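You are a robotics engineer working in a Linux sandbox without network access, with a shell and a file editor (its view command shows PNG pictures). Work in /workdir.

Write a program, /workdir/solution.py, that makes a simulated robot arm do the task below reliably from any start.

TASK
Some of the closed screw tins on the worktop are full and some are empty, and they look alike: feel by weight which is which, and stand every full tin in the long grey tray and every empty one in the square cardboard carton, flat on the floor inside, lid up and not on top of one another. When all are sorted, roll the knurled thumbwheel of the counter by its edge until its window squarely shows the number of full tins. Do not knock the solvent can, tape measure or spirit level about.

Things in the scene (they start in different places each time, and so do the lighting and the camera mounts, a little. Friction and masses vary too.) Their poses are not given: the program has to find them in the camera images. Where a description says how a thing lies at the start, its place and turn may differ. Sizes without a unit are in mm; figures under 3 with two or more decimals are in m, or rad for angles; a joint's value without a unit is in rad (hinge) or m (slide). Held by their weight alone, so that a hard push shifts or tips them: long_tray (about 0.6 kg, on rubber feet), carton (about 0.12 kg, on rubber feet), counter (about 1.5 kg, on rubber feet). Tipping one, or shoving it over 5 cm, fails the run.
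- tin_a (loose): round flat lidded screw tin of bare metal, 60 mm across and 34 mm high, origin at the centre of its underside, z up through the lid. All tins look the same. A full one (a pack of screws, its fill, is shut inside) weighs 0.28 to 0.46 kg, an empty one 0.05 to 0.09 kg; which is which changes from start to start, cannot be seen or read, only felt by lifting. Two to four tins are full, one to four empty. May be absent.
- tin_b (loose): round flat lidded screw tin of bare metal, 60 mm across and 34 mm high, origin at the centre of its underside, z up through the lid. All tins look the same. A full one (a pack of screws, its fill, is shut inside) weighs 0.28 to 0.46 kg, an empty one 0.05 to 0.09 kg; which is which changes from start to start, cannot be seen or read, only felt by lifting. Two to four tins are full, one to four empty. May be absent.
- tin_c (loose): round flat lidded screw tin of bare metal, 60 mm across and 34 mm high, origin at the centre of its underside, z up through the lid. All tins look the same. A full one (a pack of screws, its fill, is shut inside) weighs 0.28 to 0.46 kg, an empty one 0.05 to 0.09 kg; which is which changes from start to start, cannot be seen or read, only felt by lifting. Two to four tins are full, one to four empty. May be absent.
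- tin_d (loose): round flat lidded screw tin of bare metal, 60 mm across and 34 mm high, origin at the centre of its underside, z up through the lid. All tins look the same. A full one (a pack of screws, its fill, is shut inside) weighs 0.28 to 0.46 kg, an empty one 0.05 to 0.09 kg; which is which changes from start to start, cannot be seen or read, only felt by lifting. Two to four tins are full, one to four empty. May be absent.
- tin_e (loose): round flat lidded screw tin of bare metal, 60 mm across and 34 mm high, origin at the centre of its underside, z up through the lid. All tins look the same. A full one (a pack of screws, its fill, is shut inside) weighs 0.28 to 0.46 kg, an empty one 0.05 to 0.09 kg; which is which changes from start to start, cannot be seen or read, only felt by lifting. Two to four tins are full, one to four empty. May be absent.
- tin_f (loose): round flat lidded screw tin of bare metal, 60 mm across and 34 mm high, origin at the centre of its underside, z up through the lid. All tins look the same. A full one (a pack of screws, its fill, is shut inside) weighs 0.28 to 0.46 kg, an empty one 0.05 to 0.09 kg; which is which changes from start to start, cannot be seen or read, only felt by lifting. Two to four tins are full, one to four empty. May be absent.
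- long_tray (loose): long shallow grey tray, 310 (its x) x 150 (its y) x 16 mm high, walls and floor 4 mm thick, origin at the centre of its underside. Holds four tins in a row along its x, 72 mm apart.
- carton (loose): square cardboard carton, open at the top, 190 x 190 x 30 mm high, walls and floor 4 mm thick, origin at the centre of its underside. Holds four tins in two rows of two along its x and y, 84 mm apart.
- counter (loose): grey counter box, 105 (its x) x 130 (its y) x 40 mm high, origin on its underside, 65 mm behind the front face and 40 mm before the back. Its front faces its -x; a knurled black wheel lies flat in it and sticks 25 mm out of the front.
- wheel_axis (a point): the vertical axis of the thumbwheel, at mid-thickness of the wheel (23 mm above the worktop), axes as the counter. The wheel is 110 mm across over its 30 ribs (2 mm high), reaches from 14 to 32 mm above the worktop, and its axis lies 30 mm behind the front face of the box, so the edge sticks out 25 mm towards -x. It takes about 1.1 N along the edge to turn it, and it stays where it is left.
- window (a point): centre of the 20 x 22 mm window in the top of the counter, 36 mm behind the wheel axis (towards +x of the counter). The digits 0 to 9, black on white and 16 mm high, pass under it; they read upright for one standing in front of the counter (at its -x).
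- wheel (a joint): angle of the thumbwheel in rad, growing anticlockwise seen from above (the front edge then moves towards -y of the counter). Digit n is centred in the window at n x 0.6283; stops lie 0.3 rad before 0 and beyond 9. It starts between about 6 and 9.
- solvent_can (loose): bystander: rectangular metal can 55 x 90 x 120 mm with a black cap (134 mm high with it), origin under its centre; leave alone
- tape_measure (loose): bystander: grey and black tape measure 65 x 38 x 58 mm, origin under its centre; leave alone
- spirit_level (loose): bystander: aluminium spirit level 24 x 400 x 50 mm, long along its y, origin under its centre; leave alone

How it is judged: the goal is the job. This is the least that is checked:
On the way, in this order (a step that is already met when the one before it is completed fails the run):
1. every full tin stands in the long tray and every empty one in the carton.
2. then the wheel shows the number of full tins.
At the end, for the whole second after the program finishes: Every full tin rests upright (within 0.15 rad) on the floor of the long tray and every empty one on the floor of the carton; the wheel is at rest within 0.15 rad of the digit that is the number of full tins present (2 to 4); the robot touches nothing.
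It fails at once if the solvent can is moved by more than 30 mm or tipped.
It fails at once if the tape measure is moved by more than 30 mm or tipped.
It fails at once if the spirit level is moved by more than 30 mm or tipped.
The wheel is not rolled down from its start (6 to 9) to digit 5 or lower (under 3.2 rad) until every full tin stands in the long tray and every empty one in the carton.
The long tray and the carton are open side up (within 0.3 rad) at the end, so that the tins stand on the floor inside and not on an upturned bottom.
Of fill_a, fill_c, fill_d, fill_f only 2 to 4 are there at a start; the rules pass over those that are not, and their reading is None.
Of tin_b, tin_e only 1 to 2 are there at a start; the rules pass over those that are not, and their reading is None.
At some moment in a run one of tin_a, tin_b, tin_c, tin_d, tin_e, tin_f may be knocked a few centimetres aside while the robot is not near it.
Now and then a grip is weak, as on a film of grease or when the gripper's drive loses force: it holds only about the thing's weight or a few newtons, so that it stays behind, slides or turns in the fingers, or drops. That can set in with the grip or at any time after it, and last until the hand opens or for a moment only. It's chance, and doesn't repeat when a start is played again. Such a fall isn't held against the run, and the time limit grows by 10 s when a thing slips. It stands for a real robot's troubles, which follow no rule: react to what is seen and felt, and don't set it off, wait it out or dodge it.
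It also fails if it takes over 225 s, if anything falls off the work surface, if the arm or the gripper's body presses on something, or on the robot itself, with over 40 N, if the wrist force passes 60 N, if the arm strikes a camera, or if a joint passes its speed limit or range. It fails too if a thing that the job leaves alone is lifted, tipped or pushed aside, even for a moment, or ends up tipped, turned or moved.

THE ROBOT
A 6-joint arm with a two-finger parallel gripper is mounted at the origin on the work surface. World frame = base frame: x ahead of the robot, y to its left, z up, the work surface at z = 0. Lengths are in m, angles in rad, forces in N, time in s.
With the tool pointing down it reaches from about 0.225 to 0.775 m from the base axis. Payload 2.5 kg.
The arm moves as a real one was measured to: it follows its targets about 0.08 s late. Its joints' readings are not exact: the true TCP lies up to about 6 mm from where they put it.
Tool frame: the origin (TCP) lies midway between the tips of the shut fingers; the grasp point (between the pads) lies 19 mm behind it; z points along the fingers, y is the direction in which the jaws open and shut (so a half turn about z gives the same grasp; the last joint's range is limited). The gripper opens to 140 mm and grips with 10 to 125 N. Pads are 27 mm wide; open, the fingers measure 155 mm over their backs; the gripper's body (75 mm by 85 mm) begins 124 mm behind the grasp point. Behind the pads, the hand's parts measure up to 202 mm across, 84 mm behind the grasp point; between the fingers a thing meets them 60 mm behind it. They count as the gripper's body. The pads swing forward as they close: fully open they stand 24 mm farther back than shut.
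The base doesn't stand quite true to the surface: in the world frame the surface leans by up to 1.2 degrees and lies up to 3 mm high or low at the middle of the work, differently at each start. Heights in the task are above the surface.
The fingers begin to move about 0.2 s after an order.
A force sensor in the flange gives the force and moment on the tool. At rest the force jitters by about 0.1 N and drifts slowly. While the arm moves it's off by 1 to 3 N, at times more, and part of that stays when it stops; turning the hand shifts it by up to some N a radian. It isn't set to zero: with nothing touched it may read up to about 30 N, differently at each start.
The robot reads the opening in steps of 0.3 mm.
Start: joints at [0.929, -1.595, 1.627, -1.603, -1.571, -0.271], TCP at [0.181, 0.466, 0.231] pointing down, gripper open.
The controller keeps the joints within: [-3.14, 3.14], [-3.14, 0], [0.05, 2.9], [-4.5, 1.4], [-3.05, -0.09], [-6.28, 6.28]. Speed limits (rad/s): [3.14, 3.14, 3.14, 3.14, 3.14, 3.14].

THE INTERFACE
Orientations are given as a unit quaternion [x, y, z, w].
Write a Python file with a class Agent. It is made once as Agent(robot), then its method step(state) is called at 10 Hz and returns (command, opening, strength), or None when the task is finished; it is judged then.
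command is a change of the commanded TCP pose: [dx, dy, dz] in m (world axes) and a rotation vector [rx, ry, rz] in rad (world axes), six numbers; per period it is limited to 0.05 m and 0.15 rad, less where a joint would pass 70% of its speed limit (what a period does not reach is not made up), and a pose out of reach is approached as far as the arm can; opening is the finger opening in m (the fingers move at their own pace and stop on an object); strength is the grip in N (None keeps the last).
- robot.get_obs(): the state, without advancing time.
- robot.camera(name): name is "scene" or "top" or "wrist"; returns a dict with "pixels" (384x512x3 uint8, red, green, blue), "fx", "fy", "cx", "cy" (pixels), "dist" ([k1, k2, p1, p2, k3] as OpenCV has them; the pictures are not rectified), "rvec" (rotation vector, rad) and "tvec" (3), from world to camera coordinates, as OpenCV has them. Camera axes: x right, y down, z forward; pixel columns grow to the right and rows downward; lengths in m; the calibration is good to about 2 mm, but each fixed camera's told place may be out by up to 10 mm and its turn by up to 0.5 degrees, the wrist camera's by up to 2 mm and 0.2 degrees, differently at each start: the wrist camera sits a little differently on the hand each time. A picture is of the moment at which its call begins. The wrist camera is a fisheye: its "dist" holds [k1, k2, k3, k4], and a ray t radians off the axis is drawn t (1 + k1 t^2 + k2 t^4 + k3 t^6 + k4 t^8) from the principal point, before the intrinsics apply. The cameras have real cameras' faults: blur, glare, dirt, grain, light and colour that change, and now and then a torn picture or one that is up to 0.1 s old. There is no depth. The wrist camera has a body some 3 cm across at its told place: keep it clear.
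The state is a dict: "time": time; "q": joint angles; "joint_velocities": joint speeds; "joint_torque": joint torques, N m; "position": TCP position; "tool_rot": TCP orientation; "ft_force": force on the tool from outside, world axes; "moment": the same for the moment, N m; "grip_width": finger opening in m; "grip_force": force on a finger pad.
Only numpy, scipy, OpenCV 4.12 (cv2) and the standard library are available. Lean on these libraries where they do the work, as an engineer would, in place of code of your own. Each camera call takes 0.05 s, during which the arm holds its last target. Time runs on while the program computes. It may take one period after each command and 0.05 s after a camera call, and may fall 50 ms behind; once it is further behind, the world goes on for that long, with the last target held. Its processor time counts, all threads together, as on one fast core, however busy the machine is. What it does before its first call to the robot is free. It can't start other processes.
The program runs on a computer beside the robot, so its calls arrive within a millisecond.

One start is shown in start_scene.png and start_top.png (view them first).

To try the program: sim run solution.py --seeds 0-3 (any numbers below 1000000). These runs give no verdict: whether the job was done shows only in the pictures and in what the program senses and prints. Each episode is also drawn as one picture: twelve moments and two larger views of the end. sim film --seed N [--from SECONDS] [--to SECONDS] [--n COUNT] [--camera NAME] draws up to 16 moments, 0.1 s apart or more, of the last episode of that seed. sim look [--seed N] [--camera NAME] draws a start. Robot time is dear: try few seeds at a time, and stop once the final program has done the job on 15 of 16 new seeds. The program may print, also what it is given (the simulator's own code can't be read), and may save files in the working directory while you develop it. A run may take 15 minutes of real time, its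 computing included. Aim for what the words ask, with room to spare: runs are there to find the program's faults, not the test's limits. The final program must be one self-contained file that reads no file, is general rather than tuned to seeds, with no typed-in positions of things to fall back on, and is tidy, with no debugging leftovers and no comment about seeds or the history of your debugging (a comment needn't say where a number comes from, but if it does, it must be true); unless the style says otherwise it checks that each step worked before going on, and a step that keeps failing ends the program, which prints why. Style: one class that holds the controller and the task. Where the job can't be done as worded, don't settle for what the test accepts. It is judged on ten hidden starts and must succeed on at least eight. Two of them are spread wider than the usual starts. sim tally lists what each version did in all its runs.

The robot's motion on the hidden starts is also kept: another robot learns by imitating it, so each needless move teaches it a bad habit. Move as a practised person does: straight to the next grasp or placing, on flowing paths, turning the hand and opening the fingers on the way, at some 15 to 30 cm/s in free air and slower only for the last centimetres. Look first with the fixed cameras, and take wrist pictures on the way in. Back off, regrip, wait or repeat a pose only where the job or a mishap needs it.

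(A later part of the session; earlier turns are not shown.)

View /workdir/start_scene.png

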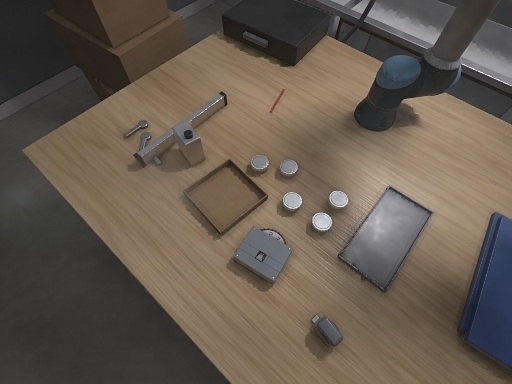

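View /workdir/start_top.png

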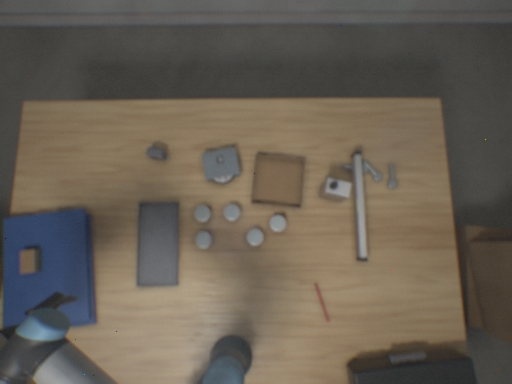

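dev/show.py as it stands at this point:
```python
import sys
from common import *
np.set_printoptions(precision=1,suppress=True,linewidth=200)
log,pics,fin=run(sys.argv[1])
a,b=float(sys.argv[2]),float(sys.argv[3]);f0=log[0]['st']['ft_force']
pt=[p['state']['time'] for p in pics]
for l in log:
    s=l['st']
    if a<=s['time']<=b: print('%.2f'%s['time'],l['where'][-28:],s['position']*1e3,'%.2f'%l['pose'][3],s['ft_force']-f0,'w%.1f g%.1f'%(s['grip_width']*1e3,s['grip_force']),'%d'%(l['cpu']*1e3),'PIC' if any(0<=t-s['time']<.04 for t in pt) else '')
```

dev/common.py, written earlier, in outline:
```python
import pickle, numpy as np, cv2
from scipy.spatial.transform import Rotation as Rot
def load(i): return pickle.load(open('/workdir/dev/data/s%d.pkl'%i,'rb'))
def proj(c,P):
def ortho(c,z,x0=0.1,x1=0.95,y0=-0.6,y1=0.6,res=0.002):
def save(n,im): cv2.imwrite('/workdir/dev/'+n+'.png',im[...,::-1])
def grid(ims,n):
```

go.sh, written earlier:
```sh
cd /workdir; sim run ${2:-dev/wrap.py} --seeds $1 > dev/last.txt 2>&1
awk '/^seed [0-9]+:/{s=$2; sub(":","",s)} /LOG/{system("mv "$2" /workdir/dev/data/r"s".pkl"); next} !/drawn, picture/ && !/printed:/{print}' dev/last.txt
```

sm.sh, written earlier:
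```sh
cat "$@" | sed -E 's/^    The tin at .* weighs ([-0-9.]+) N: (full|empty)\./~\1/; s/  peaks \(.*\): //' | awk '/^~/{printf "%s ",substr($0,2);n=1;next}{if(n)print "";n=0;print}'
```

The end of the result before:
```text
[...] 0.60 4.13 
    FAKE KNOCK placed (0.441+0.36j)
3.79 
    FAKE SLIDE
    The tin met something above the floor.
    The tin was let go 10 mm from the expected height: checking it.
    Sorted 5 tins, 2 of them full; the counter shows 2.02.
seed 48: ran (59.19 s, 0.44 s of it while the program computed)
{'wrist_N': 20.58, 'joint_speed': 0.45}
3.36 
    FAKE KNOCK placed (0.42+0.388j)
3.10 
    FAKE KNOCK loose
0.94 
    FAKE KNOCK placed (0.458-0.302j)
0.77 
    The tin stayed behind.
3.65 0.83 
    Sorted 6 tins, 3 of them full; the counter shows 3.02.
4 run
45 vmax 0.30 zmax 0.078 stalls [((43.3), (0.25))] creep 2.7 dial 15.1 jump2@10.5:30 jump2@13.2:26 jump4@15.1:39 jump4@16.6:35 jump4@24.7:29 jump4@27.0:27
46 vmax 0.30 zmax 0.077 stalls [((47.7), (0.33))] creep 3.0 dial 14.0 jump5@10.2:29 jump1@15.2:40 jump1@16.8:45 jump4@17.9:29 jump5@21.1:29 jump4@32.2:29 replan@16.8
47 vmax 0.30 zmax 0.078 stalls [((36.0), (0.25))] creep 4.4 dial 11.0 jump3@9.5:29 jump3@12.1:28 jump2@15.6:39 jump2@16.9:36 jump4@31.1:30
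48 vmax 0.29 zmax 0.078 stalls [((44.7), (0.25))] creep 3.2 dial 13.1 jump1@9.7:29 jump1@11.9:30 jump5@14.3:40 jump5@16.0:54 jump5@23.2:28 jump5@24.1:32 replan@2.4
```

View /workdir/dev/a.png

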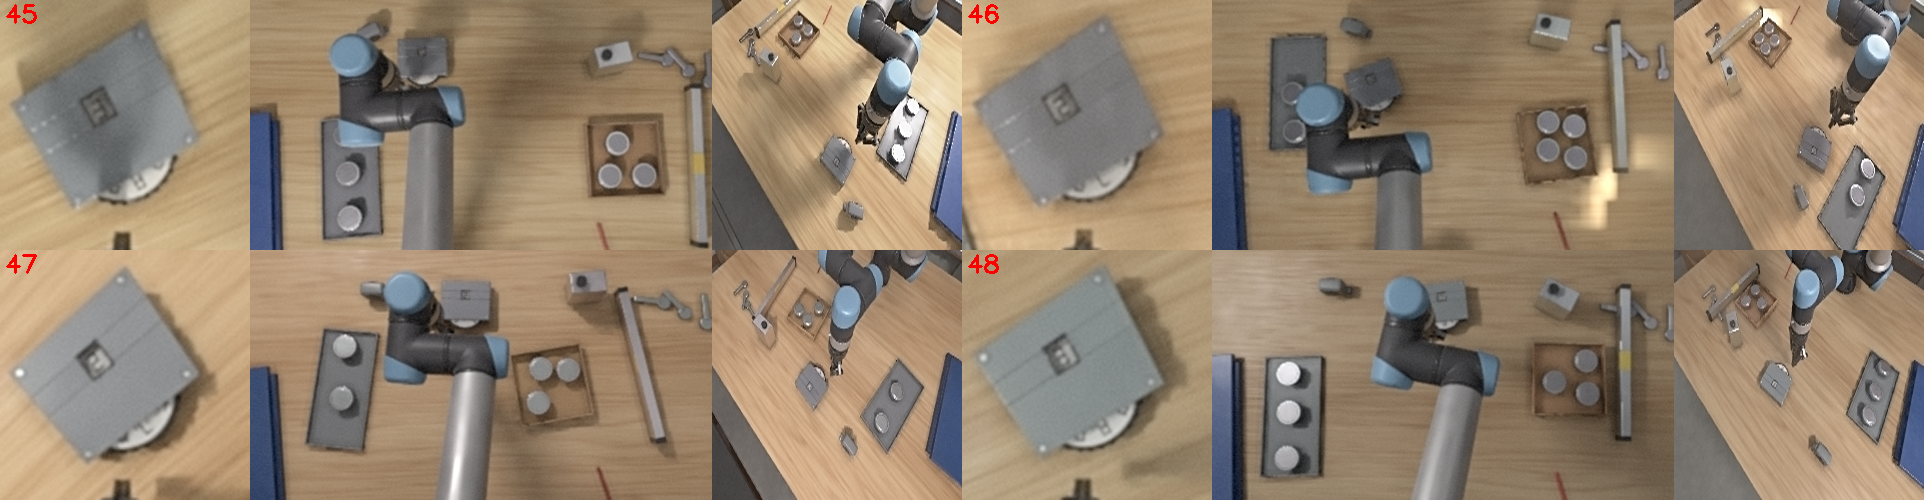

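```bash
cd /workdir/dev; python3 show.py 48 0 4 | cut -c1-110; python3 show.py 24 39 42 | cut -c1-110;  python3 show.py 41 35 51 | cut -c1-100 | awk 'NR>8'; python3 - <<'E'
from common import *
for s in list(range(24,49)):
    log,pics,fin=run(s);w=[p for p in pics if p['name']=='wrist'];a=w[0]['before']
    d=[(u.origin-t.pos)*1e3 for t,u in zip(a['tins'],fin['tins'])]
    print(s,' '.join('%+3.0f,%+3.0f'%(x.real,x.imag) for x in d),'|',' '.join('%+3.0f,%+3.0f'%(x.real,x.imag) for n in('tray','carton','counter') for x in [(fin['things'][n].pos-a['things'][n].pos)*1e3]))
E
```

```text
0.00 k/reach_for/reach_for/travel [181.2 466.  231.2] 1.20 [0. 0. 0.] w140.1 g0.0 1459 PIC
0.59 k/reach_for/reach_for/travel [182.2 464.8 231.2] 1.20 [-1.   0.6 -0.6] w140.1 g0.0 0 
0.69 k/reach_for/reach_for/travel [187.2 458.9 231.1] 1.20 [0.  1.5 0.3] w140.1 g0.0 0 
0.79 k/reach_for/reach_for/travel [197.8 446.8 230.4] 1.20 [ 0.1 -0.5 -0.2] w117.6 g0.0 0 
0.89 k/reach_for/reach_for/travel [212.5 429.8 226.4] 1.20 [-1.6  1.5 -1. ] w92.6 g0.0 0 
0.99 k/reach_for/reach_for/travel [229.  410.4 218. ] 1.20 [-1.  -0.8  1.3] w88.1 g0.0 0 
1.09 k/reach_for/reach_for/travel [246.  390.5 206.3] 1.20 [ 0.4 -1.1  1. ] w88.1 g0.0 0 
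1.19 k/reach_for/reach_for/travel [262.8 370.5 192.9] 1.20 [1.4 0.1 0.7] w88.1 g0.0 0 
1.29 k/reach_for/reach_for/travel [279.7 350.6 179.2] 1.20 [1.2 0.1 1. ] w88.1 g0.0 0 
1.39 k/reach_for/reach_for/travel [296.6 330.7 165.6] 1.20 [ 0.5 -1.1 -0.2] w88.1 g0.0 0 
1.49 k/reach_for/reach_for/travel [313.5 310.9 151.9] 1.20 [-0.4  1.6 -0.4] w88.1 g0.0 43 PIC
1.64 k/reach_for/reach_for/travel [331.5 289.8 137.5] 1.20 [-3.3  1.4  0.9] w88.1 g0.0 0 
1.74 k/reach_for/reach_for/travel [347.4 271.1 124.6] 1.20 [-2.2 -0.  -0.7] w88.1 g0.0 0 
1.84 k/reach_for/reach_for/travel [364.2 251.2 110.9] 1.20 [-0.7  0.9  2. ] w88.1 g0.0 0 
1.94 k/reach_for/reach_for/travel [381.  231.4  97.3] 1.20 [-0.9  0.8  1.9] w88.1 g0.0 0 
2.04 k/reach_for/reach_for/travel [396.8 212.8  83.6] 1.20 [-1.1 -0.  -1.1] w88.1 g0.0 51 PIC
2.19 k/reach_for/reach_for/travel [410.3 196.9  69.2] 1.20 [-0.9 -0.3  0.9] w88.1 g0.0 0 
2.29 k/reach_for/reach_for/travel [416.9 189.9  56.2] 1.20 [-0.3 -1.9 -2.3] w88.1 g0.0 0 
2.39 k/reach_for/reach_for/travel [419.1 188.3  42.4] 1.20 [-0.6 -0.9 -0.5] w88.1 g0.0 58 PIC
2.54 k/reach_for/reach_for/travel [418.7 188.8  31.7] 1.20 [ 0.1 -0.6 -0.6] w88.1 g0.0 0 
2.64 k/reach_for/reach_for/travel [418.2 189.1  32.6] 1.20 [ 0.2 -0.7 -0.5] w88.1 g0.0 58 PIC
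2.79 k/reach_for/reach_for/travel [417.  190.9  38.3] 1.20 [-0.9 -0.9 -0.3] w88.1 g0.0 0 
2.89 k/reach_for/reach_for/travel [415.  193.4  36.9] 1.20 [0.6 0.6 0.9] w88.1 g0.0 0 
2.99 k/reach_for/reach_for/travel [413.1 195.   28. ] 1.20 [-0.4 -0.   0.5] w88.1 g0.0 0 
3.09 k/reach_for/reach_for/travel [412.5 195.3  17.8] 1.20 [-0.1 -0.1 -0.4] w88.1 g0.0 0 
3.19 pick/reach_for/reach_for [412.2 195.3  10.4] 1.20 [-0.4  0.1 -0.5] w88.1 g0.0 0 
3.29 ck/close_on_tin/close_on_tin [412.2 195.3   7.8] 1.20 [-0.3 -0.3 -0.3] w88.1 g0.0 55 PIC
3.44 ck/close_on_tin/close_on_tin [412.4 195.3   7.6] 1.20 [-0.3 -0.2  0.4] w88.1 g0.0 0 
3.54 ck/close_on_tin/close_on_tin [412.4 195.3   7.6] 1.20 [-0.3 -0.2  0.2] w88.1 g0.0 0 
3.64 ck/close_on_tin/close_on_tin [412.4 195.3   7.6] 1.20 [-0.4 -0.4  0. ] w65.6 g0.0 0 
3.74 pick/move/finish [412.5 195.4   7.8] 1.20 [-1.9 -0.   4.5] w59.5 g15.6 0 
3.84 pick/move/finish [412.  195.3   9.1] 1.20 [-0.6 -0.7 -4.6] w59.2 g16.6 0 
3.94 pick/move/finish [411.8 195.2  16.1] 1.20 [-0.  -0.3 -4.7] w59.2 g16.6 0 
39.09 pick/reach_for/travel [ 513.1 -324.3   31.5] -0.95 [ 3.2  1.4 -0.7] w75.9 g0.0 0 
39.19 pick/reach_for/travel [ 511.  -317.2   46.7] -0.94 [ 3.6 -0.9  1.1] w75.9 g0.0 0 
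39.29 pick/reach_for/travel [ 506.3 -301.8   60.8] -0.93 [3.7 0.3 1.7] w75.9 g0.0 0 
39.39 pick/reach_for/travel [ 499.8 -280.4   70.2] -0.92 [0.9 1.  0.4] w87.8 g0.0 0 
39.49 pick/reach_for/travel [ 492.1 -255.9   73.5] -0.91 [0.7 2.  1.4] w88.1 g0.0 0 
39.59 pick/reach_for/travel [ 484.3 -231.    72.9] -0.91 [3.2 1.  0.2] w88.1 g0.0 0 
39.69 pick/reach_for/travel [ 477.1 -207.7   69.2] -0.90 [ 2.3  1.8 -0.3] w88.1 g0.0 55 PIC
39.84 pick/reach_for/travel [ 470.8 -187.7   61.2] -0.90 [1.9 0.  1.8] w88.1 g0.0 0 
39.94 pick/reach_for/travel [ 467.5 -177.3   50.7] -0.90 [2.1 1.3 0.5] w88.1 g0.0 63 PIC
40.09 pick/reach_for/travel [ 466.2 -173.1   37.9] -0.90 [3.2 1.  2. ] w88.1 g0.0 0 
40.19 pick/reach_for/travel [ 466.  -173.    26.9] -0.90 [2.9 0.5 0.2] w88.1 g0.0 0 
40.29 pick/reach_for/travel [ 465.8 -173.    17.5] -0.90 [2.1 0.7 0.2] w88.1 g0.0 0 
40.39 pick/reach_for [ 465.8 -173.    11.8] -0.90 [2.  0.9 0.2] w88.1 g0.0 0 
40.49 pick/search/open_fingers [ 465.8 -172.9    9.8] -0.90 [1.6 1.2 0.4] w88.1 g0.0 52 PIC
40.64 pick/reach_for/travel [ 465.9 -173.     9.7] -0.90 [1.4 1.4 0.1] w88.1 g0.0 110 PIC
40.79 pick/reach_for/travel [ 465.7 -172.9   11.2] -0.90 [ 2.   1.4 -0.8] w88.1 g0.0 0 
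40.89 pick/reach_for/travel [ 465.5 -173.1   18. ] -0.90 [ 2.4  1.4 -2.1] w88.1 g0.0 0 
40.99 pick/reach_for/travel [ 465.3 -174.    28.8] -0.90 [ 2.6  3.1 -0.4] w88.1 g0.0 37 PIC
41.14 pick/reach_for/travel [ 464.8 -175.3   34.7] -0.90 [ 2.6  1.3 -0.7] w88.1 g0.0 0 
41.24 pick/reach_for/travel [ 464.5 -175.6   29.3] -0.90 [2.2 0.2 2. ] w88.1 g0.0 0 
41.34 pick/reach_for/travel [ 464.2 -175.5   19.8] -0.90 [2.9 1.8 0.7] w88.1 g0.0 0 
41.44 pick/reach_for [ 464.  -175.4   12.8] -0.90 [3.  1.4 0.2] w88.1 g0.0 0 
41.54 pick/close_on_tin [ 464.  -175.4   10.2] -0.90 [ 2.7  1.6 -0. ] w88.1 g0.0 36 PIC
41.69 pick/close_on_tin [ 464.2 -175.5   10. ] -0.90 [2.6 0.8 0. ] w88.1 g0.0 0 
41.79 pick/close_on_tin [ 464.2 -175.5   10. ] -0.90 [2.5 1.3 0.2] w88.1 g0.0 0 
41.89 pick/close_on_tin [ 464.2 -175.5   10. ] -0.90 [2.8 1.3 0.1] w65.6 g0.1 0 
41.99 pick/move/finish [ 464.4 -175.6   10.3] -0.90 [2.2 1.2 3.8] w59.8 g15.7 0 
35.96 dial/travel [ 503.5 -350.6   44.1] -0.64 [ 0.1 -1.2  0.9] w75.9 g0.0 0 
36.06 dial/travel [ 503.5 -342.9   58.9] -0.55 [ 0.2 -0.8  1. ] w75.9 g0.0 0 
36.16 dial/travel [ 503.5 -326.5   72.7] -0.43 [ 0.1 -4.2 -0.4] w75.9 g0.0 0 
36.26 dial/travel [ 503.5 -303.6   81.9] -0.32 [ 0.7 -1.1 -0.3] w53.7 g0.0 0 
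36.36 dial/travel [ 503.2 -277.4   85.1] -0.20 [ 0.6 -0.2 -0.3] w28.6 g0.0 0 
36.46 dial/travel [ 502.8 -250.5   85.3] -0.09 [ 1.3 -1.7  0.1] w3.6 g0.0 0 
36.56 dial/travel [ 502.5 -223.8   85.2] 0.03 [-1.  -0.6 -0.7] w0.0 g0.0 0 
36.66 dial/travel [ 502.2 -197.    85.2] 0.14 [-1.6 -0.3 -0.6] w0.0 g0.0 0 
36.76 dial/travel [ 501.9 -170.3   85.2] 0.26 [ 0.1 -0.8 -1.5] w0.0 g0.0 0 
36.86 dial/travel [ 501.6 -143.6   85.2] 0.38 [ 0.  -1.1  0.3] w0.0 g0.0 0 
36.96 dial/travel [ 501.3 -116.9   85.2] 0.49 [ 0.7 -2.  -0.4] w0.0 g0.0 0 
37.06 dial/travel [501.  -90.1  85.2] 0.61 [ 1.  -0.8 -0.9] w0.0 g0.0 0 
37.16 dial/travel [500.7 -63.4  85.2] 0.72 [ 1.1 -0.5 -0.2] w0.0 g0.0 0 
37.26 dial/travel [500.5 -36.9  84.4] 0.82 [ 0.7 -2.   1.7] w0.0 g0.0 0 
37.36 dial/travel [500.3 -11.9  80.6] 0.88 [ 1.  -0.4  2.2] w0.0 g0.0 24 PIC
37.51 dial/travel [500.    9.6  71.9] 0.90 [ 0.8 -3.1  0.1] w0.0 g0.0 0 
37.61 dial/travel [499.6  20.7  60.8] 0.90 [-0.3 -2.   0.2] w0.0 g0.0 18 PIC
37.76 dial/travel [499.2  25.4  47.2] 0.90 [-0.3 -1.   1.3] w0.0 g0.0 0 
37.86 dial/travel [498.6  25.6  35.4] 0.90 [-0.9 -0.  -0.1] w0.0 g0.0 0 
37.96 dial/travel [498.1  25.8  25.3] 0.90 [0.4 0.3 0.1] w0.0 g0.0 0 
38.06 dial/move/finish [497.9  25.9  19.2] 0.90 [-0.4 -0.6  0.5] w0.0 g0.0 20 PIC
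38.21 dial/move/finish [498.4  26.6  16.9] 0.90 [-0.4 -1.2  0.1] w0.0 g0.0 0 
38.31 dial/move/finish [500.1  29.5  16.9] 0.89 [ 0.  -1.2 -0.2] w0.0 g0.0 0 
38.41 dial/press_on_wheel/orbit [502.4  33.2  16.9] 0.89 [-0.  -0.5 -0.4] w0.0 g0.0 17 PIC
38.56 dial/press_on_wheel/orbit [503.6  35.4  16.9] 0.89 [-0.9 -1.   0.4] w0.0 g0.0 0 
38.66 dial/press_on_wheel/orbit [504.   35.9  16.9] 0.89 [-0.6 -0.4  0.5] w0.0 g0.0 0 
38.76 dial/press_on_wheel/orbit [504.4  36.4  16.9] 0.89 [-0.5 -0.5 -0.4] w0.0 g0.0 0 
38.86 dial/press_on_wheel/orbit [504.9  37.   16.9] 0.89 [-0.2 -0.8 -0.5] w0.0 g0.0 0 
38.96 dial/press_on_wheel/orbit [505.3  37.5  16.9] 0.89 [-0.  -0.3 -0.5] w0.0 g0.0 0 
39.06 dial/press_on_wheel/orbit [505.8  38.1  16.9] 0.89 [-0.8 -0.4 -0.2] w0.0 g0.0 0 
39.16 dial/press_on_wheel/orbit [506.2  38.6  16.9] 0.89 [-0.7 -0.6 -0.1] w0.0 g0.0 0 
39.26 dial/roll/orbit [506.5  38.9  16.9] 0.88 [-3.4 -3.5  2.3] w0.0 g2.0 0 
39.36 dial/roll/orbit [506.4  39.1  16.9] 0.84 [-3.9 -6.2  2.8] w0.0 g3.2 0 
39.46 dial/roll/orbit [505.3  40.   16.9] 0.77 [-3.3 -6.5  2.1] w0.0 g2.9 0 
39.56 dial/roll/orbit [502.8  42.2  16.9] 0.70 [-2.6 -5.7  1.2] w0.0 g2.5 0 
39.66 dial/roll/orbit [499.6  45.5  16.8] 0.62 [-1.3 -5.5 -1.5] w0.0 g2.0 0 
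39.76 dial/roll/orbit [496.2  49.4  16.8] 0.54 [-0.9 -4.4 -0.8] w0.0 g1.7 0 
39.86 dial/roll/orbit [493.1  53.7  16.8] 0.46 [-1.9 -4.8 -2.6] w0.0 g1.6 0 
39.96 dial/roll/orbit [490.4  58.3  16.7] 0.39 [-2.3 -3.6 -1.9] w0.0 g1.6 0 
40.06 dial/roll/orbit [488.   63.   16.7] 0.31 [-3.6 -4.2 -1.2] w0.0 g1.9 0 
40.16 dial/roll/orbit [486.   67.9  16.6] 0.23 [-3.2 -2.3 -0.9] w0.0 g2.2 0 
40.26 dial/roll/orbit [484.3  72.9  16.6] 0.16 [-3.3 -3.  -0.9] w0.0 g2.3 0 
40.36 dial/roll/orbit [483.   78.   16.5] 0.08 [-3.7 -3.2 -2. ] w0.0 g2.4 0 
40.46 dial/roll/orbit [482.2  83.1  16.5] 0.00 [-4.4 -2.2 -2. ] w0.0 g2.4 0 
40.56 dial/roll/orbit [481.7  88.4  16.4] -0.08 [-5.6 -2.6 -2.8] w0.0 g2.5 0 
40.66 dial/roll/orbit [481.6  93.6  16.4] -0.15 [-4.3 -3.4 -3.3] w0.0 g2.5 0 
40.76 dial/roll/orbit [481.9  98.8  16.3] -0.23 [-5.7 -2.  -3.1] w0.0 g2.5 0 
40.86 dial/roll/orbit [482.6 103.9  16.3] -0.31 [-5.1 -2.1 -3.9] w0.0 g2.6 0 
40.96 dial/roll/orbit [483.6 109.   16.2] -0.38 [-5.1 -0.3 -3.4] w0.0 g2.7 0 
41.06 dial/roll/orbit [485.2 113.9  16.2] -0.45 [-3.7 -0.9 -3.6] w0.0 g2.2 0 
41.16 dial/roll/orbit [486.9 118.5  16.2] -0.49 [-4.1 -1.1 -4.8] w-0.0 g2.3 0 
41.26 dial/roll/orbit [488.5 122.1  16.2] -0.51 [-5.   0.8 -5. ] w-0.0 g2.5 0 
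41.36 dial/roll [489.6 124.3  16.2] -0.51 [-5.4  1.7 -5.2] w-0.0 g2.4 0 
41.46 dial/swing/orbit [490.  125.   16.2] -0.51 [-5.   0.7 -5.5] w-0.0 g2.4 18 PIC
41.61 dial/swing/orbit [489.9 125.1  16.3] -0.51 [-2.4 -0.9 -3.5] w-0.0 g1.4 0 
41.71 dial/swing/orbit [489.4 125.7  16.8] -0.48 [ 0.4 -0.9 -0.2] w-0.0 g0.0 0 
41.81 dial/swing/orbit [487.4 126.2  16.9] -0.41 [-0.3 -1.8 -0.4] w-0.0 g0.0 0 
41.91 dial/swing/orbit [485.4 124.3  16.9] -0.31 [-0.1  0.2 -0.2] w-0.0 g0.0 0 
42.01 dial/swing/orbit [483.  119.3  16.9] -0.18 [ 1.8  0.6 -0.9] w-0.0 g0.0 0 
42.11 dial/swing/orbit [480.5 112.   16.9] -0.06 [ 1.3  0.1 -1.1] w-0.0 g0.0 0 
42.21 dial/swing/orbit [478.6 103.4  16.9] 0.07 [ 1.6  0.2 -1.8] w-0.0 g0.0 0 
42.31 dial/swing/orbit [477.7  94.4  16.9] 0.19 [-0.2  0.2  0.1] w-0.0 g0.0 0 
42.41 dial/swing/orbit [477.9  85.3  17. ] 0.32 [ 1.  -0.6 -0.2] w-0.0 g0.0 0 
42.51 dial/swing/orbit [479.2  76.4  16.9] 0.45 [-1.2 -0.8  0.3] w-0.0 g0.0 0 
42.61 dial/swing/orbit [481.7  67.7  16.9] 0.57 [-0.  -1.5  0.9] w-0.0 g0.0 0 
42.71 dial/swing/orbit [485.2  59.3  16.9] 0.70 [-1.1 -0.   0.7] w-0.0 g0.0 0 
42.81 dial/swing/orbit [489.8  51.5  16.9] 0.80 [-1.7 -0.6  0.9] w-0.0 g0.0 0 
42.91 dial/swing/orbit [494.9  44.6  16.9] 0.87 [ 0.6 -1.   0.6] w-0.0 g0.0 0 
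43.01 dial/swing/orbit [499.7  39.7  16.9] 0.89 [-0.9 -0.  -0.5] w-0.0 g0.0 0 
43.11 dial/swing/orbit [503.4  37.6  17. ] 0.89 [-0.5 -1.2  0.2] w-0.0 g0.0 0 
43.21 dial/press_on_wheel/orbit [505.3  37.6  16.9] 0.89 [-0.1 -0.7 -0.3] w-0.0 g0.0 0 
43.31 dial/press_on_wheel/orbit [505.8  38.1  16.9] 0.89 [ 0.2 -0.3 -0.4] w-0.0 g0.0 0 
43.41 dial/press_on_wheel/orbit [506.3  38.7  16.9] 0.89 [-0.7 -0.7 -0.1] w-0.0 g0.0 0 
43.51 dial/roll/orbit [506.7  39.1  16.9] 0.88 [-1.6 -2.8  0.9] w-0.0 g1.1 0 
43.61 dial/roll/orbit [506.6  39.4  16.9] 0.84 [-2.7 -6.3  2.4] w0.0 g2.5 0 
43.71 dial/roll/orbit [505.5  40.3  16.9] 0.77 [-2.2 -6.1  1.5] w0.0 g2.8 0 
43.81 dial/roll/orbit [503.1  42.5  16.8] 0.70 [-3.1 -5.4  1. ] w0.0 g2.8 0 
43.91 dial/roll/orbit [499.9  45.7  16.8] 0.62 [-2.7 -6.4 -0. ] w0.0 g2.5 0 
44.01 dial/roll/orbit [496.5  49.7  16.8] 0.54 [-3.6 -5.1  0.1] w0.0 g2.2 0 
44.11 dial/roll/orbit [493.4  54.   16.7] 0.46 [-3.1 -5.1  0.8] w0.0 g2.1 0 
44.21 dial/roll/orbit [490.7  58.5  16.7] 0.39 [-2.9 -3.5  0.2] w0.0 g1.9 0 
44.31 dial/roll/orbit [488.4  63.2  16.7] 0.31 [-3.2 -3.2 -0.2] w0.0 g2.0 0 
44.41 dial/roll/orbit [486.4  68.   16.6] 0.23 [-2.9 -3.8 -1.4] w0.0 g2.2 0 
44.51 dial/roll/orbit [484.7  73.   16.6] 0.16 [-3.3 -3.8 -1.5] w0.0 g2.4 0 
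44.61 dial/roll/orbit [483.5  78.   16.5] 0.08 [-4.1 -3.2 -1.2] w0.0 g2.5 0 
44.71 dial/roll/orbit [482.6  83.2  16.5] 0.00 [-3.7 -3.  -2.4] w0.0 g2.5 0 
44.81 dial/roll/orbit [482.1  88.4  16.4] -0.08 [-5.8 -3.5 -1.2] w0.0 g2.6 0 
44.91 dial/roll/orbit [482.   93.6  16.4] -0.15 [-5.1 -2.7 -2.8] w0.0 g2.6 0 
45.01 dial/roll/orbit [482.3  98.8  16.3] -0.23 [-5.8 -2.  -3.6] w-0.0 g2.6 0 
45.11 dial/roll/orbit [482.9 103.9  16.3] -0.31 [-4.6 -2.3 -2.5] w-0.0 g2.7 0 
45.21 dial/roll/orbit [484.  109.   16.2] -0.38 [-5.5 -0.1 -4.6] w-0.0 g2.8 0 
45.31 dial/roll/orbit [485.4 113.9  16.2] -0.45 [-4.6  0.2 -3.8] w-0.0 g2.4 0 
45.41 dial/roll/orbit [487.2 118.4  16.2] -0.49 [-4.8 -0.9 -5. ] w-0.0 g2.3 0 
45.51 dial/roll/orbit [488.8 122.   16.2] -0.51 [-4.4  1.9 -4.8] w-0.0 g2.2 0 
45.61 dial/roll [489.9 124.1  16.2] -0.51 [-3.4  1.1 -3.8] w-0.0 g2.3 0 
45.71 dial/swing/orbit [490.3 124.8  16.2] -0.51 [-3.9  0.9 -4.6] w-0.0 g2.3 19 PIC
45.86 dial/swing/orbit [490.2 125.   16.3] -0.51 [-2.2 -0.1 -2.4] w-0.0 g1.3 0 
45.96 dial/swing/orbit [489.6 125.6  16.8] -0.48 [ 0.5 -1.   0. ] w-0.0 g0.0 0 
46.06 dial/swing/orbit [487.7 126.   16.9] -0.41 [ 0.2 -0.6 -0.1] w-0.0 g0.0 0 
46.16 dial/swing/orbit [485.6 124.2  16.9] -0.35 [ 0.8 -0.  -0. ] w-0.0 g0.0 0 
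46.26 dial/swing/orbit [483.9 120.1  16.9] -0.32 [ 0.8  0.9 -0.4] w-0.0 g0.0 0 
46.36 dial/swing/orbit [483.3 116.3  16.9] -0.32 [ 1.1 -0.1 -0.3] w-0.0 g0.0 0 
46.46 dial/press_on_wheel/orbit [483.9 114.5  17. ] -0.32 [ 1.3 -0.4 -0. ] w-0.0 g0.0 0 
46.56 dial/press_on_wheel/orbit [484.6 114.1  16.9] -0.32 [ 0.8 -0.8 -0.9] w-0.0 g0.0 0 
46.66 dial/roll/orbit [485.3 113.9  16.9] -0.34 [-0.  -0.7 -0.5] w-0.0 g0.3 0 
46.76 dial/roll/orbit [485.6 114.2  16.8] -0.38 [-4.5 -0.3  3. ] w-0.0 g2.4 0 
46.86 dial/roll/orbit [486.2 115.6  16.8] -0.39 [-5.1  1.2  5.2] w-0.0 g3.2 0 
46.96 dial/roll [486.9 117.5  16.8] -0.39 [-5.7  0.6  3.9] w-0.0 g3.0 0 
47.06 dial/swing/orbit [487.2 118.4  16.8] -0.39 [-5.2  0.2  4.3] w-0.0 g2.8 20 PIC
47.21 dial/swing/orbit [487.  118.5  16.8] -0.39 [-1.8 -0.8  1.3] w-0.0 g1.0 0 
47.31 dial/swing/orbit [486.  119.   16.9] -0.39 [ 0.6 -1.   0.3] w-0.0 g0.0 0 
47.41 dial/move/finish [484.1 119.7  16.9] -0.39 [ 1.5 -1.  -0.3] w-0.0 g0.0 20 PIC
47.56 dial/move/finish [482.6 120.3  18.1] -0.39 [ 1.1 -0.3 -0.7] w-0.0 g0.0 0 
47.66 dial/move/finish [480.6 121.1  23.5] -0.39 [ 0.6 -0.8 -1.4] w-0.0 g0.0 0 
47.76 dial/move/finish [477.2 122.6  33.8] -0.39 [ 1.  -1.   0.3] w-0.0 g0.0 0 
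47.86 dial/move/finish [473.4 124.2  45.4] -0.39 [ 0.3 -0.3 -1.1] w-0.0 g0.0 0 
47.96  [470.7 125.4  53.8] -0.39 [ 1.1 -1.  -0.6] w-0.0 g0.0 0 
24 +10, -5  +5, -0  +9, -4  +7, -3  +9,-11  +9,-15 | +12, -0 +10,-14  +8, -4
25  +7, +5  +8, +3  +4, +5 +10, +4  +8, +2  +5, -5 |  +7, +7 +11, -2 +10, -0
26  +4, +1  +3, -6  +4, -3  -0,-11  -0, -4  +3, -0 |  +6, +4  -2,-13  +8, -9
27  -3, -1  -2, -3  -5, -4  -4, -1  -4, -6  -5, -1 |  -1, +3  -0, -8  -2, +1
28  +6, -8  +6, -9  +7, -9  +6,-11  +2,-10  +4,-13 | +11, -6  +3,-16  +8,-10
29  -1, +1  -2, +2  -1, +3  -1, +0  -2, +2 |  -2, +7  +5, +1  -1, +4
30  +8, +1  +5, -3  +8, -4  +2, +3  +3, -3 |  +5, +7  +2, -4  +7, +4
31  -0, +2  -2, -2  +2, +2  +2, +1  -4, -1 |  +2, -1  -2, -4  +3, +1
32  +8, -7  +8, -5  +7, -3 +10, -6  +5, -6 | +10, -5  +9, -6 +10, -7
33  +8, +2  +3, +6  +7, +2  +4, -0  +4, +3 |  +3, +5  +0, +0  +7, +2
34  +3, +5  +3, +3  +1, +4  +5, +4  +6, +4  +1, +1 |  +3, +7  -1, -2  +3, +6
35  +1, +5  +3, +2  +1, +2  +3, +1  -1, -2 |  +3, +6  +0, +0  +2, +5
36  +8, +0  +6, -4  +6, -1  +6, -7  +5, -4  +3, -3 |  +5, -0 +10,-10  +6, -5
37  -5, -4  -4, -4  -4, -2  -4, -4  -3, -0 |  -4, +6  -2, -3  -5, -5
38  +3, +0  +4, +5  +2, -1  +1, +3  +2, +3 |  +3, +6  +4, -2  +5, +1
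39  -1, +2  -3, -4  -0, -6  +1, +0  +0, -1  +2, -2 |  +0, +0  -3, -4  -1, -0
40  +4, -2  +8, +1  +3, +0  +6, +2  +3, -3 |  +6, +6  +8, -2  +7, +1
41  +8, -2  +9, -4  +8, -6 +10, -1 +10, -3 |  +8, -0 +13, -2  +7, -4
42  +2, +3  +1, +4  +1, +1  +2, +3  +3, +4 |  +1, +5  +3, +3  -1, +2
43  +7, -6  +6, -7  +8, -6  +8, -4  +5, -1  +8, -7 |  +8, -3  +6, -7  +7, -3
44  -7, +0  -5, +2  -7, +1  -1, +0  -7, +1 |  -3,+11  -6, -1  -4, +4
45  +1, +3  +3, +2  +3, +0  +1, -1  +1, -2  +1, -1 |  +4, +5  +0, -5  +2, +3
46  +2, +2  +2, +2  +4, -2  +6, +4  -0, -2  -2, +6 |  +3, +9  -1, -6  +3, +5
47  -2, -5  -3, -1  -2, -6  -4, -3  -3, -5 |  -1, -2  -1,-10  -2, -3
48  -6,+10  -9,+11  -0, +6  -3, +5  -1, +7  -2,+10 |  -7,+18  -2, +6  -2, +9
```

```bash
cd /workdir && cat -n dev/part1.py
```

```bash
cd /workdir && cat -n dev/part2.py
```

```bash
cd /workdir && cat -n dev/part3.py | sed -n 1,380p
```

```bash
cd /workdir && cat -n dev/part3.py | sed -n '381,$p'; cat dev/go.sh dev/sm.sh dev/wrap.py; sim tally
```

```text
     1	"""Sort screw tins by weight, then dial the number of full ones on a thumbwheel counter.
     2	
     3	Places on the worktop are complex numbers x + iy, and a pose of the hand, which always points
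     4	down, is [x, y, z, yaw]. Lengths are in m, angles in rad and forces in N.
     5	"""
     6	from collections import deque
     7	from types import SimpleNamespace
     8	
     9	import cv2
    10	import numpy as np
    11	from scipy import fft, ndimage, optimize
    12	from scipy.spatial.transform import Rotation
    13	
    14	cv2.setNumThreads(1)
    15	
    16	TIN_RADIUS, TIN_HEIGHT = 0.030, 0.034
    17	WALL = 0.004
    18	WHEEL_RADIUS, WHEEL_TOP, WHEEL_SETBACK = 0.055, 0.032, 0.030
    19	WINDOW = 0.036
    20	DIGIT_STEP = np.pi / 5
    21	PAD_HALF_WIDTH = 0.0135
    22	REACH = 0.77
    23	
    24	PERIOD = 0.1
    25	SPEED, RISE_SPEED, TURN_SPEED = 0.28, 0.20, 1.3
    26	TOUCH_SPEED = 0.013
    27	GRIP = 16.0
    28	GRASP_OPENING, RELEASE_OPENING = 0.088, 0.076
    29	GRASP_DEPTH = 0.023        # TCP below the lid
    30	TRAVEL_HEIGHT = 0.075
    31	HEFT = 0.036               # a tin that stays behind has left the fingers after this lift
    32	FOREARM = 0.392
    33	FULL_WEIGHT = 1.8          # midway between the heaviest empty and the lightest full tin
    34	ROLL_HEIGHT = 0.015
    35	TOUCH_RADIUS = WHEEL_RADIUS + PAD_HALF_WIDTH
    36	APPROACH_GAP, STAND_OFF = 0.016, 0.005
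    37	ROLL_BEARING = 0.70        # the fingers stay this near the middle of the wheel's free edge
    38	ROLL_PRESSURE = 2.4        # on a finger pad
    39	ATTEMPTS = 4
    40	
    41	
    42	# ---------------------------------------------------------------------------------- shapes
    43	
    44	def circle(radius, count):
    45	    """Points and outward normals of a circle."""
    46	    normals = np.exp(2j * np.pi * np.arange(count) / count)
    47	    return radius * normals, normals
    48	
    49	
    50	def rectangle(length, width, middle=0.0, spacing=0.006):
    51	    """Points and outward normals of a rectangle."""
    52	    points, normals = [], []
    53	    for normal, depth, span in ((1, length, width), (1j, width, length),
    54	                                (-1, length, width), (-1j, width, length)):
    55	        along = np.linspace(-0.45, 0.45, round(span / spacing)) * span
    56	        points += list(middle + normal * (depth / 2 + 1j * along))
    57	        normals += [normal] * len(along)
    58	    return np.array(points), np.array(normals, complex)
    59	
    60	
    61	def counter_outline(with_wheel):
    62	    """Where the counter's box, and its wheel if wanted, border on the wood, about the wheel's axis."""
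    63	    box, box_normals = rectangle(0.105, 0.130, 0.0225)
    64	    rim, rim_normals = circle(WHEEL_RADIUS - 0.002, 56)
    65	    on_box = (box_normals != -1) | (abs(box.imag) > 0.048)
    66	    on_rim = (rim.real < -WHEEL_SETBACK) & with_wheel
    67	    return np.r_[box[on_box], rim[on_rim]], np.r_[box_normals[on_box], rim_normals[on_rim]]
    68	
    69	
    70	def shape(outline, height, symmetry=np.pi, grey=True):
    71	    """The outline of a thing's top. `grey` things stand out from the wood by their colour."""
    72	    return SimpleNamespace(points=outline[0], normals=outline[1], height=height,
    73	                           symmetry=symmetry, grey=grey)
    74	
    75	
    76	TIN = shape(circle(TIN_RADIUS, 48), TIN_HEIGHT)
    77	TIN_ON_GREY = shape(circle(TIN_RADIUS, 48), TIN_HEIGHT, grey=False)
    78	COUNTER_LID = shape(counter_outline(False), 0.040)
    79	SHAPES = {
    80	    "tray": shape(rectangle(0.310, 0.150, spacing=0.01), 0.016),
    81	    "counter": shape(counter_outline(True), 0.040, 2 * np.pi),
    82	    "carton": shape(np.hstack([rectangle(side, side, spacing=0.011) for side in (0.190, 0.182)]),
    83	                    0.030, np.pi / 2, grey=False),
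    84	    "level": shape(rectangle(0.024, 0.400), 0.050),
    85	    "can": shape(rectangle(0.055, 0.090), 0.120),
    86	    "tape": shape(rectangle(0.060, 0.036), 0.058),
    87	}
    88	SLOTS = {"tray": np.array([-0.108, -0.036, 0.036, 0.108], complex),
    89	         "carton": 0.042 * np.array([1 + 1j, 1 - 1j, -1 + 1j, -1 - 1j])}
    90	
    91	
    92	def half_size(outline):
    93	    """Half the length and half the width of an outline."""
    94	    return complex(abs(outline.points.real).max(), abs(outline.points.imag).max())
    95	
    96	
    97	def box_distance(local, half):
    98	    """Signed distance of points from a box about the origin."""
    99	    dx, dy = abs(local.real) - np.real(half), abs(local.imag) - np.imag(half)
   100	    return np.hypot(np.maximum(dx, 0), np.maximum(dy, 0)) + np.minimum(np.maximum(dx, dy), 0)
   101	
   102	
   103	def to_local(thing, places):
   104	    return (places - thing.pos) * np.exp(-1j * thing.yaw)
   105	
   106	
   107	def to_world(thing, local):
   108	    return thing.pos + local * np.exp(1j * thing.yaw)
   109	
   110	
   111	def pad_lift(opening):
   112	    """How far the finger tips stand behind the TCP: they swing on 100 mm links."""
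   113	    return 0.1 * (1 - np.sqrt(1 - (5 * opening - 0.05) ** 2))
   114	
   115	
   116	# ---------------------------------------------------------------------------------- vision
   117	
   118	def make_view(picture):
   119	    """A picture as layers (log brightness, log blue over red, usable) with its calibration."""
   120	    rotation = Rotation.from_rotvec(picture["rvec"]).as_matrix()
   121	    colour = cv2.log(cv2.GaussianBlur(picture["pixels"].astype(np.float32), (0, 0), 0.7) + 12)
   122	    red, green, blue = cv2.split(colour)
   123	    usable = cv2.erode(np.float32(blue - red < 0.55), np.ones((5, 5)))
   124	    eye = -rotation.T @ picture["tvec"]
   125	    return SimpleNamespace(
   126	        layers=cv2.merge([(red + green + blue) / 3, blue - red, usable]), rotation=rotation,
   127	        nadir=complex(*eye[:2]), altitude=eye[2], dist=np.asarray(picture["dist"], float),
   128	        lens=cv2.fisheye if len(picture["dist"]) == 4 else cv2,
   129	        matrix=np.array([[picture["fx"], 0, picture["cx"]], [0, picture["fy"], picture["cy"]],
   130	                         [0, 0, 1]]))
   131	
   132	
   133	def project(view, places, z):
   134	    """Pixel coordinates of places at height z."""
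   135	    offset = places - view.nadir
   136	    rays = np.stack(np.broadcast_arrays(offset.real, offset.imag, z - view.altitude), -1)
   137	    pixels, _ = view.lens.projectPoints((rays @ view.rotation.T).reshape(-1, 1, 3), np.zeros(3),
   138	                                        np.zeros(3), view.matrix, view.dist)
   139	    return pixels.reshape(*rays.shape[:-1], 2).astype(np.float32)
   140	
   141	
   142	def sample(view, places, z):
   143	    """The view's layers at a 2-d array of places at height z."""
   144	    return cv2.remap(view.layers, project(view, places, z), None, cv2.INTER_LINEAR)
   145	
   146	
   147	def make_grid(middle, rows, columns, cell):
   148	    """Places on a square lattice, with x along the rows."""
   149	    x, y = np.ogrid[:rows, :columns]
   150	    return middle + cell * (x - rows // 2 + 1j * (y - columns // 2))
   151	
   152	
   153	def plan_view(view, grid, z):
   154	    """The view's layers on a lattice at height z."""
   155	    cell, corner = abs(grid[1, 0] - grid[0, 0]), grid[0, 0] - view.nadir
   156	    to_ray = view.rotation @ [[0, cell, corner.real], [cell, 0, corner.imag],
   157	                              [0, 0, z - view.altitude]]
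   158	    maps = view.lens.initUndistortRectifyMap(view.matrix, view.dist, np.linalg.inv(to_ray),
   159	                                             np.eye(3), grid.shape[::-1], cv2.CV_32FC1)
   160	    return cv2.remap(view.layers, *maps, cv2.INTER_LINEAR)
   161	
   162	
   163	def edge_field(plan, grey):
   164	    """Edge directions as complex numbers of size up to one.
   165	
   166	    They point from grey to wood, or else are those of any edge with the angle doubled.
   167	    """
   168	    slope = (cv2.Sobel(plan, -1, 0, 1) + 1j * cv2.Sobel(plan, -1, 1, 0)) / 8
   169	    usable = cv2.erode(plan[..., 2], np.ones((3, 3))) > 0.99
   170	    if grey:
   171	        return -slope[..., 1] / np.hypot(abs(slope[..., 1]), 0.04) * usable
   172	    doubled = slope[..., 0] ** 2 + 4 * slope[..., 1] ** 2
   173	    return doubled / (abs(doubled) + 8 * np.median(abs(doubled)) + 1e-5) * usable
   174	
   175	
   176	def match_outline(views, grid, outline, z, yaws=(0.0,)):
   177	    """How well the outline agrees with the views' edges, for each yaw and place of a lattice."""
   178	    cell = abs(grid[1, 0] - grid[0, 0])
   179	    spectrum = fft.fft2(sum(edge_field(plan_view(view, grid, z), outline.grey) for view in views))
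   180	    scores = []
   181	    for turn in np.exp(1j * np.asarray(yaws)):
   182	        at, normals = outline.points * turn / cell, outline.normals * turn
   183	        kernel = np.zeros(grid.shape, np.complex64)
   184	        np.add.at(kernel, (np.rint(at.real).astype(int), np.rint(at.imag).astype(int)),
   185	                  normals if outline.grey else normals ** 2)
   186	        scores.append(fft.ifft2(spectrum * fft.fft2(kernel).conj()).real)
   187	    return np.array(scores) / (len(outline.points) * len(views))
   188	
   189	
   190	def peaks(grid, score, least):
   191	    """Places of the local maxima above `least`, best first."""
   192	    found = (score == ndimage.maximum_filter(score, 9)) & (score > least)
   193	    return grid[found][np.argsort(-score[found])]
   194	
   195	
   196	def fit_outline(view, outline, pos, yaw, z, reach, rescale=True):
   197	    """Fit an outline to the edges within `reach` of a guess; its apparent size gives its height.
   198	
   199	    `quality` is the share of the visible outline that lies on an edge.
   200	    """
   201	    step = 0.0007
   202	    offsets = np.arange(-reach - 0.006, reach + 0.006, step)
   203	    points, normals = outline.points * np.exp(1j * yaw), outline.normals * np.exp(1j * yaw)
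   204	    profiles = sample(view, pos + points[:, None] + normals[:, None] * offsets, z)
   205	    usable = ndimage.minimum_filter1d(profiles[..., 2], 7, axis=1) > 0.99
   206	    slope = ndimage.gaussian_filter1d(profiles, 1.2, axis=1, order=1) * usable[..., None]
   207	    edges = -slope[..., 1] if outline.grey else np.hypot(slope[..., 0], 2 * slope[..., 1])
   208	    edges = np.tanh(edges / (np.percentile(edges.max(1), 70) + 1e-4))
   209	
   210	    size = abs(points).mean()
   211	    lever = points * normals.conj() / size
   212	    effect = np.c_[normals.real, normals.imag, -lever.imag, lever.real * rescale]
   213	
   214	    def along(values, changes, every=1):
   215	        columns = (changes @ effect[::every].T - offsets[0]) / step
   216	        rows = np.broadcast_to(np.arange(0, len(points), every), columns.shape)
   217	        return ndimage.map_coordinates(values, [rows, columns], order=1)
   218	
   219	    shifts = np.arange(-reach, reach + step, 0.002)
   220	    turns = np.linspace(-0.005, 0.005, 5) if abs(lever.imag).max() > 0.01 else [0.0]
   221	    starts = np.stack(np.meshgrid(shifts, shifts, turns, [0.0]), -1).reshape(-1, 4)
   222	    start = starts[along(edges, starts, 1 + len(points) // 70).mean(1).argmax()]
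   223	    change = optimize.minimize(
   224	        lambda x: 100 * (x[2:] @ x[2:]) - along(edges, x).mean(), start, method="Nelder-Mead",
   225	        options={"initial_simplex": start + 0.0015 * np.eye(5, 4), "xatol": 1e-4, "fatol": 0.01}).x
   226	    scale = 1 + rescale * change[3] / size
   227	    seen = along(np.float32(usable), change) > 0.5
   228	    return SimpleNamespace(
   229	        pos=view.nadir + (pos + complex(*change[:2]) - view.nadir) / scale,
   230	        z=view.altitude + (z - view.altitude) / scale, yaw=yaw + change[2] / size,
   231	        seen=seen.mean(), quality=(along(edges, change) > 0.4).sum() / max(seen.sum(), 1))
   232	
   233	
   234	def hide(view, places, z):
   235	    """Mark the pixels within the hull of some points as unusable."""
   236	    hull = cv2.convexHull(np.int32(project(view, places, z).reshape(-1, 2)))
   237	    usable = cv2.fillConvexPoly(view.layers[..., 2].copy(), hull, 0)
   238	    view.layers[..., 2] = cv2.polylines(usable, [hull], True, 0, 2)
   239	
   240	
   241	def hide_hand(view, pose, opening):
   242	    """Hide the pads, links and body, each given by sections (half depth, inner y, outer y, height)."""
   243	    gap, lift = opening / 2, pad_lift(opening)
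   244	    pad = [(0.015, gap - 0.001, gap + 0.009, lift), (0.015, gap - 0.001, gap + 0.012, lift + 0.06)]
   245	    links = [(0.016, gap, gap + 0.036, lift + 0.066), (0.016, 0.005, 0.062, 0.150)]
   246	    body = [(0.021, 0.0, 0.066, 0.148), (0.032, 0.0, 0.066, 0.185)]
   247	    for sections in (pad, links, body):
   248	        x, y, z = np.array([(x, y, up) for depth, inner, outer, up in sections
   249	                            for x in (-depth, depth) for y in (inner, outer)]).T
   250	        for side in (-1j, 1j):
   251	            hide(view, complex(*pose[:2]) + (x + side * y) * np.exp(1j * pose[3]), pose[2] + z)
```

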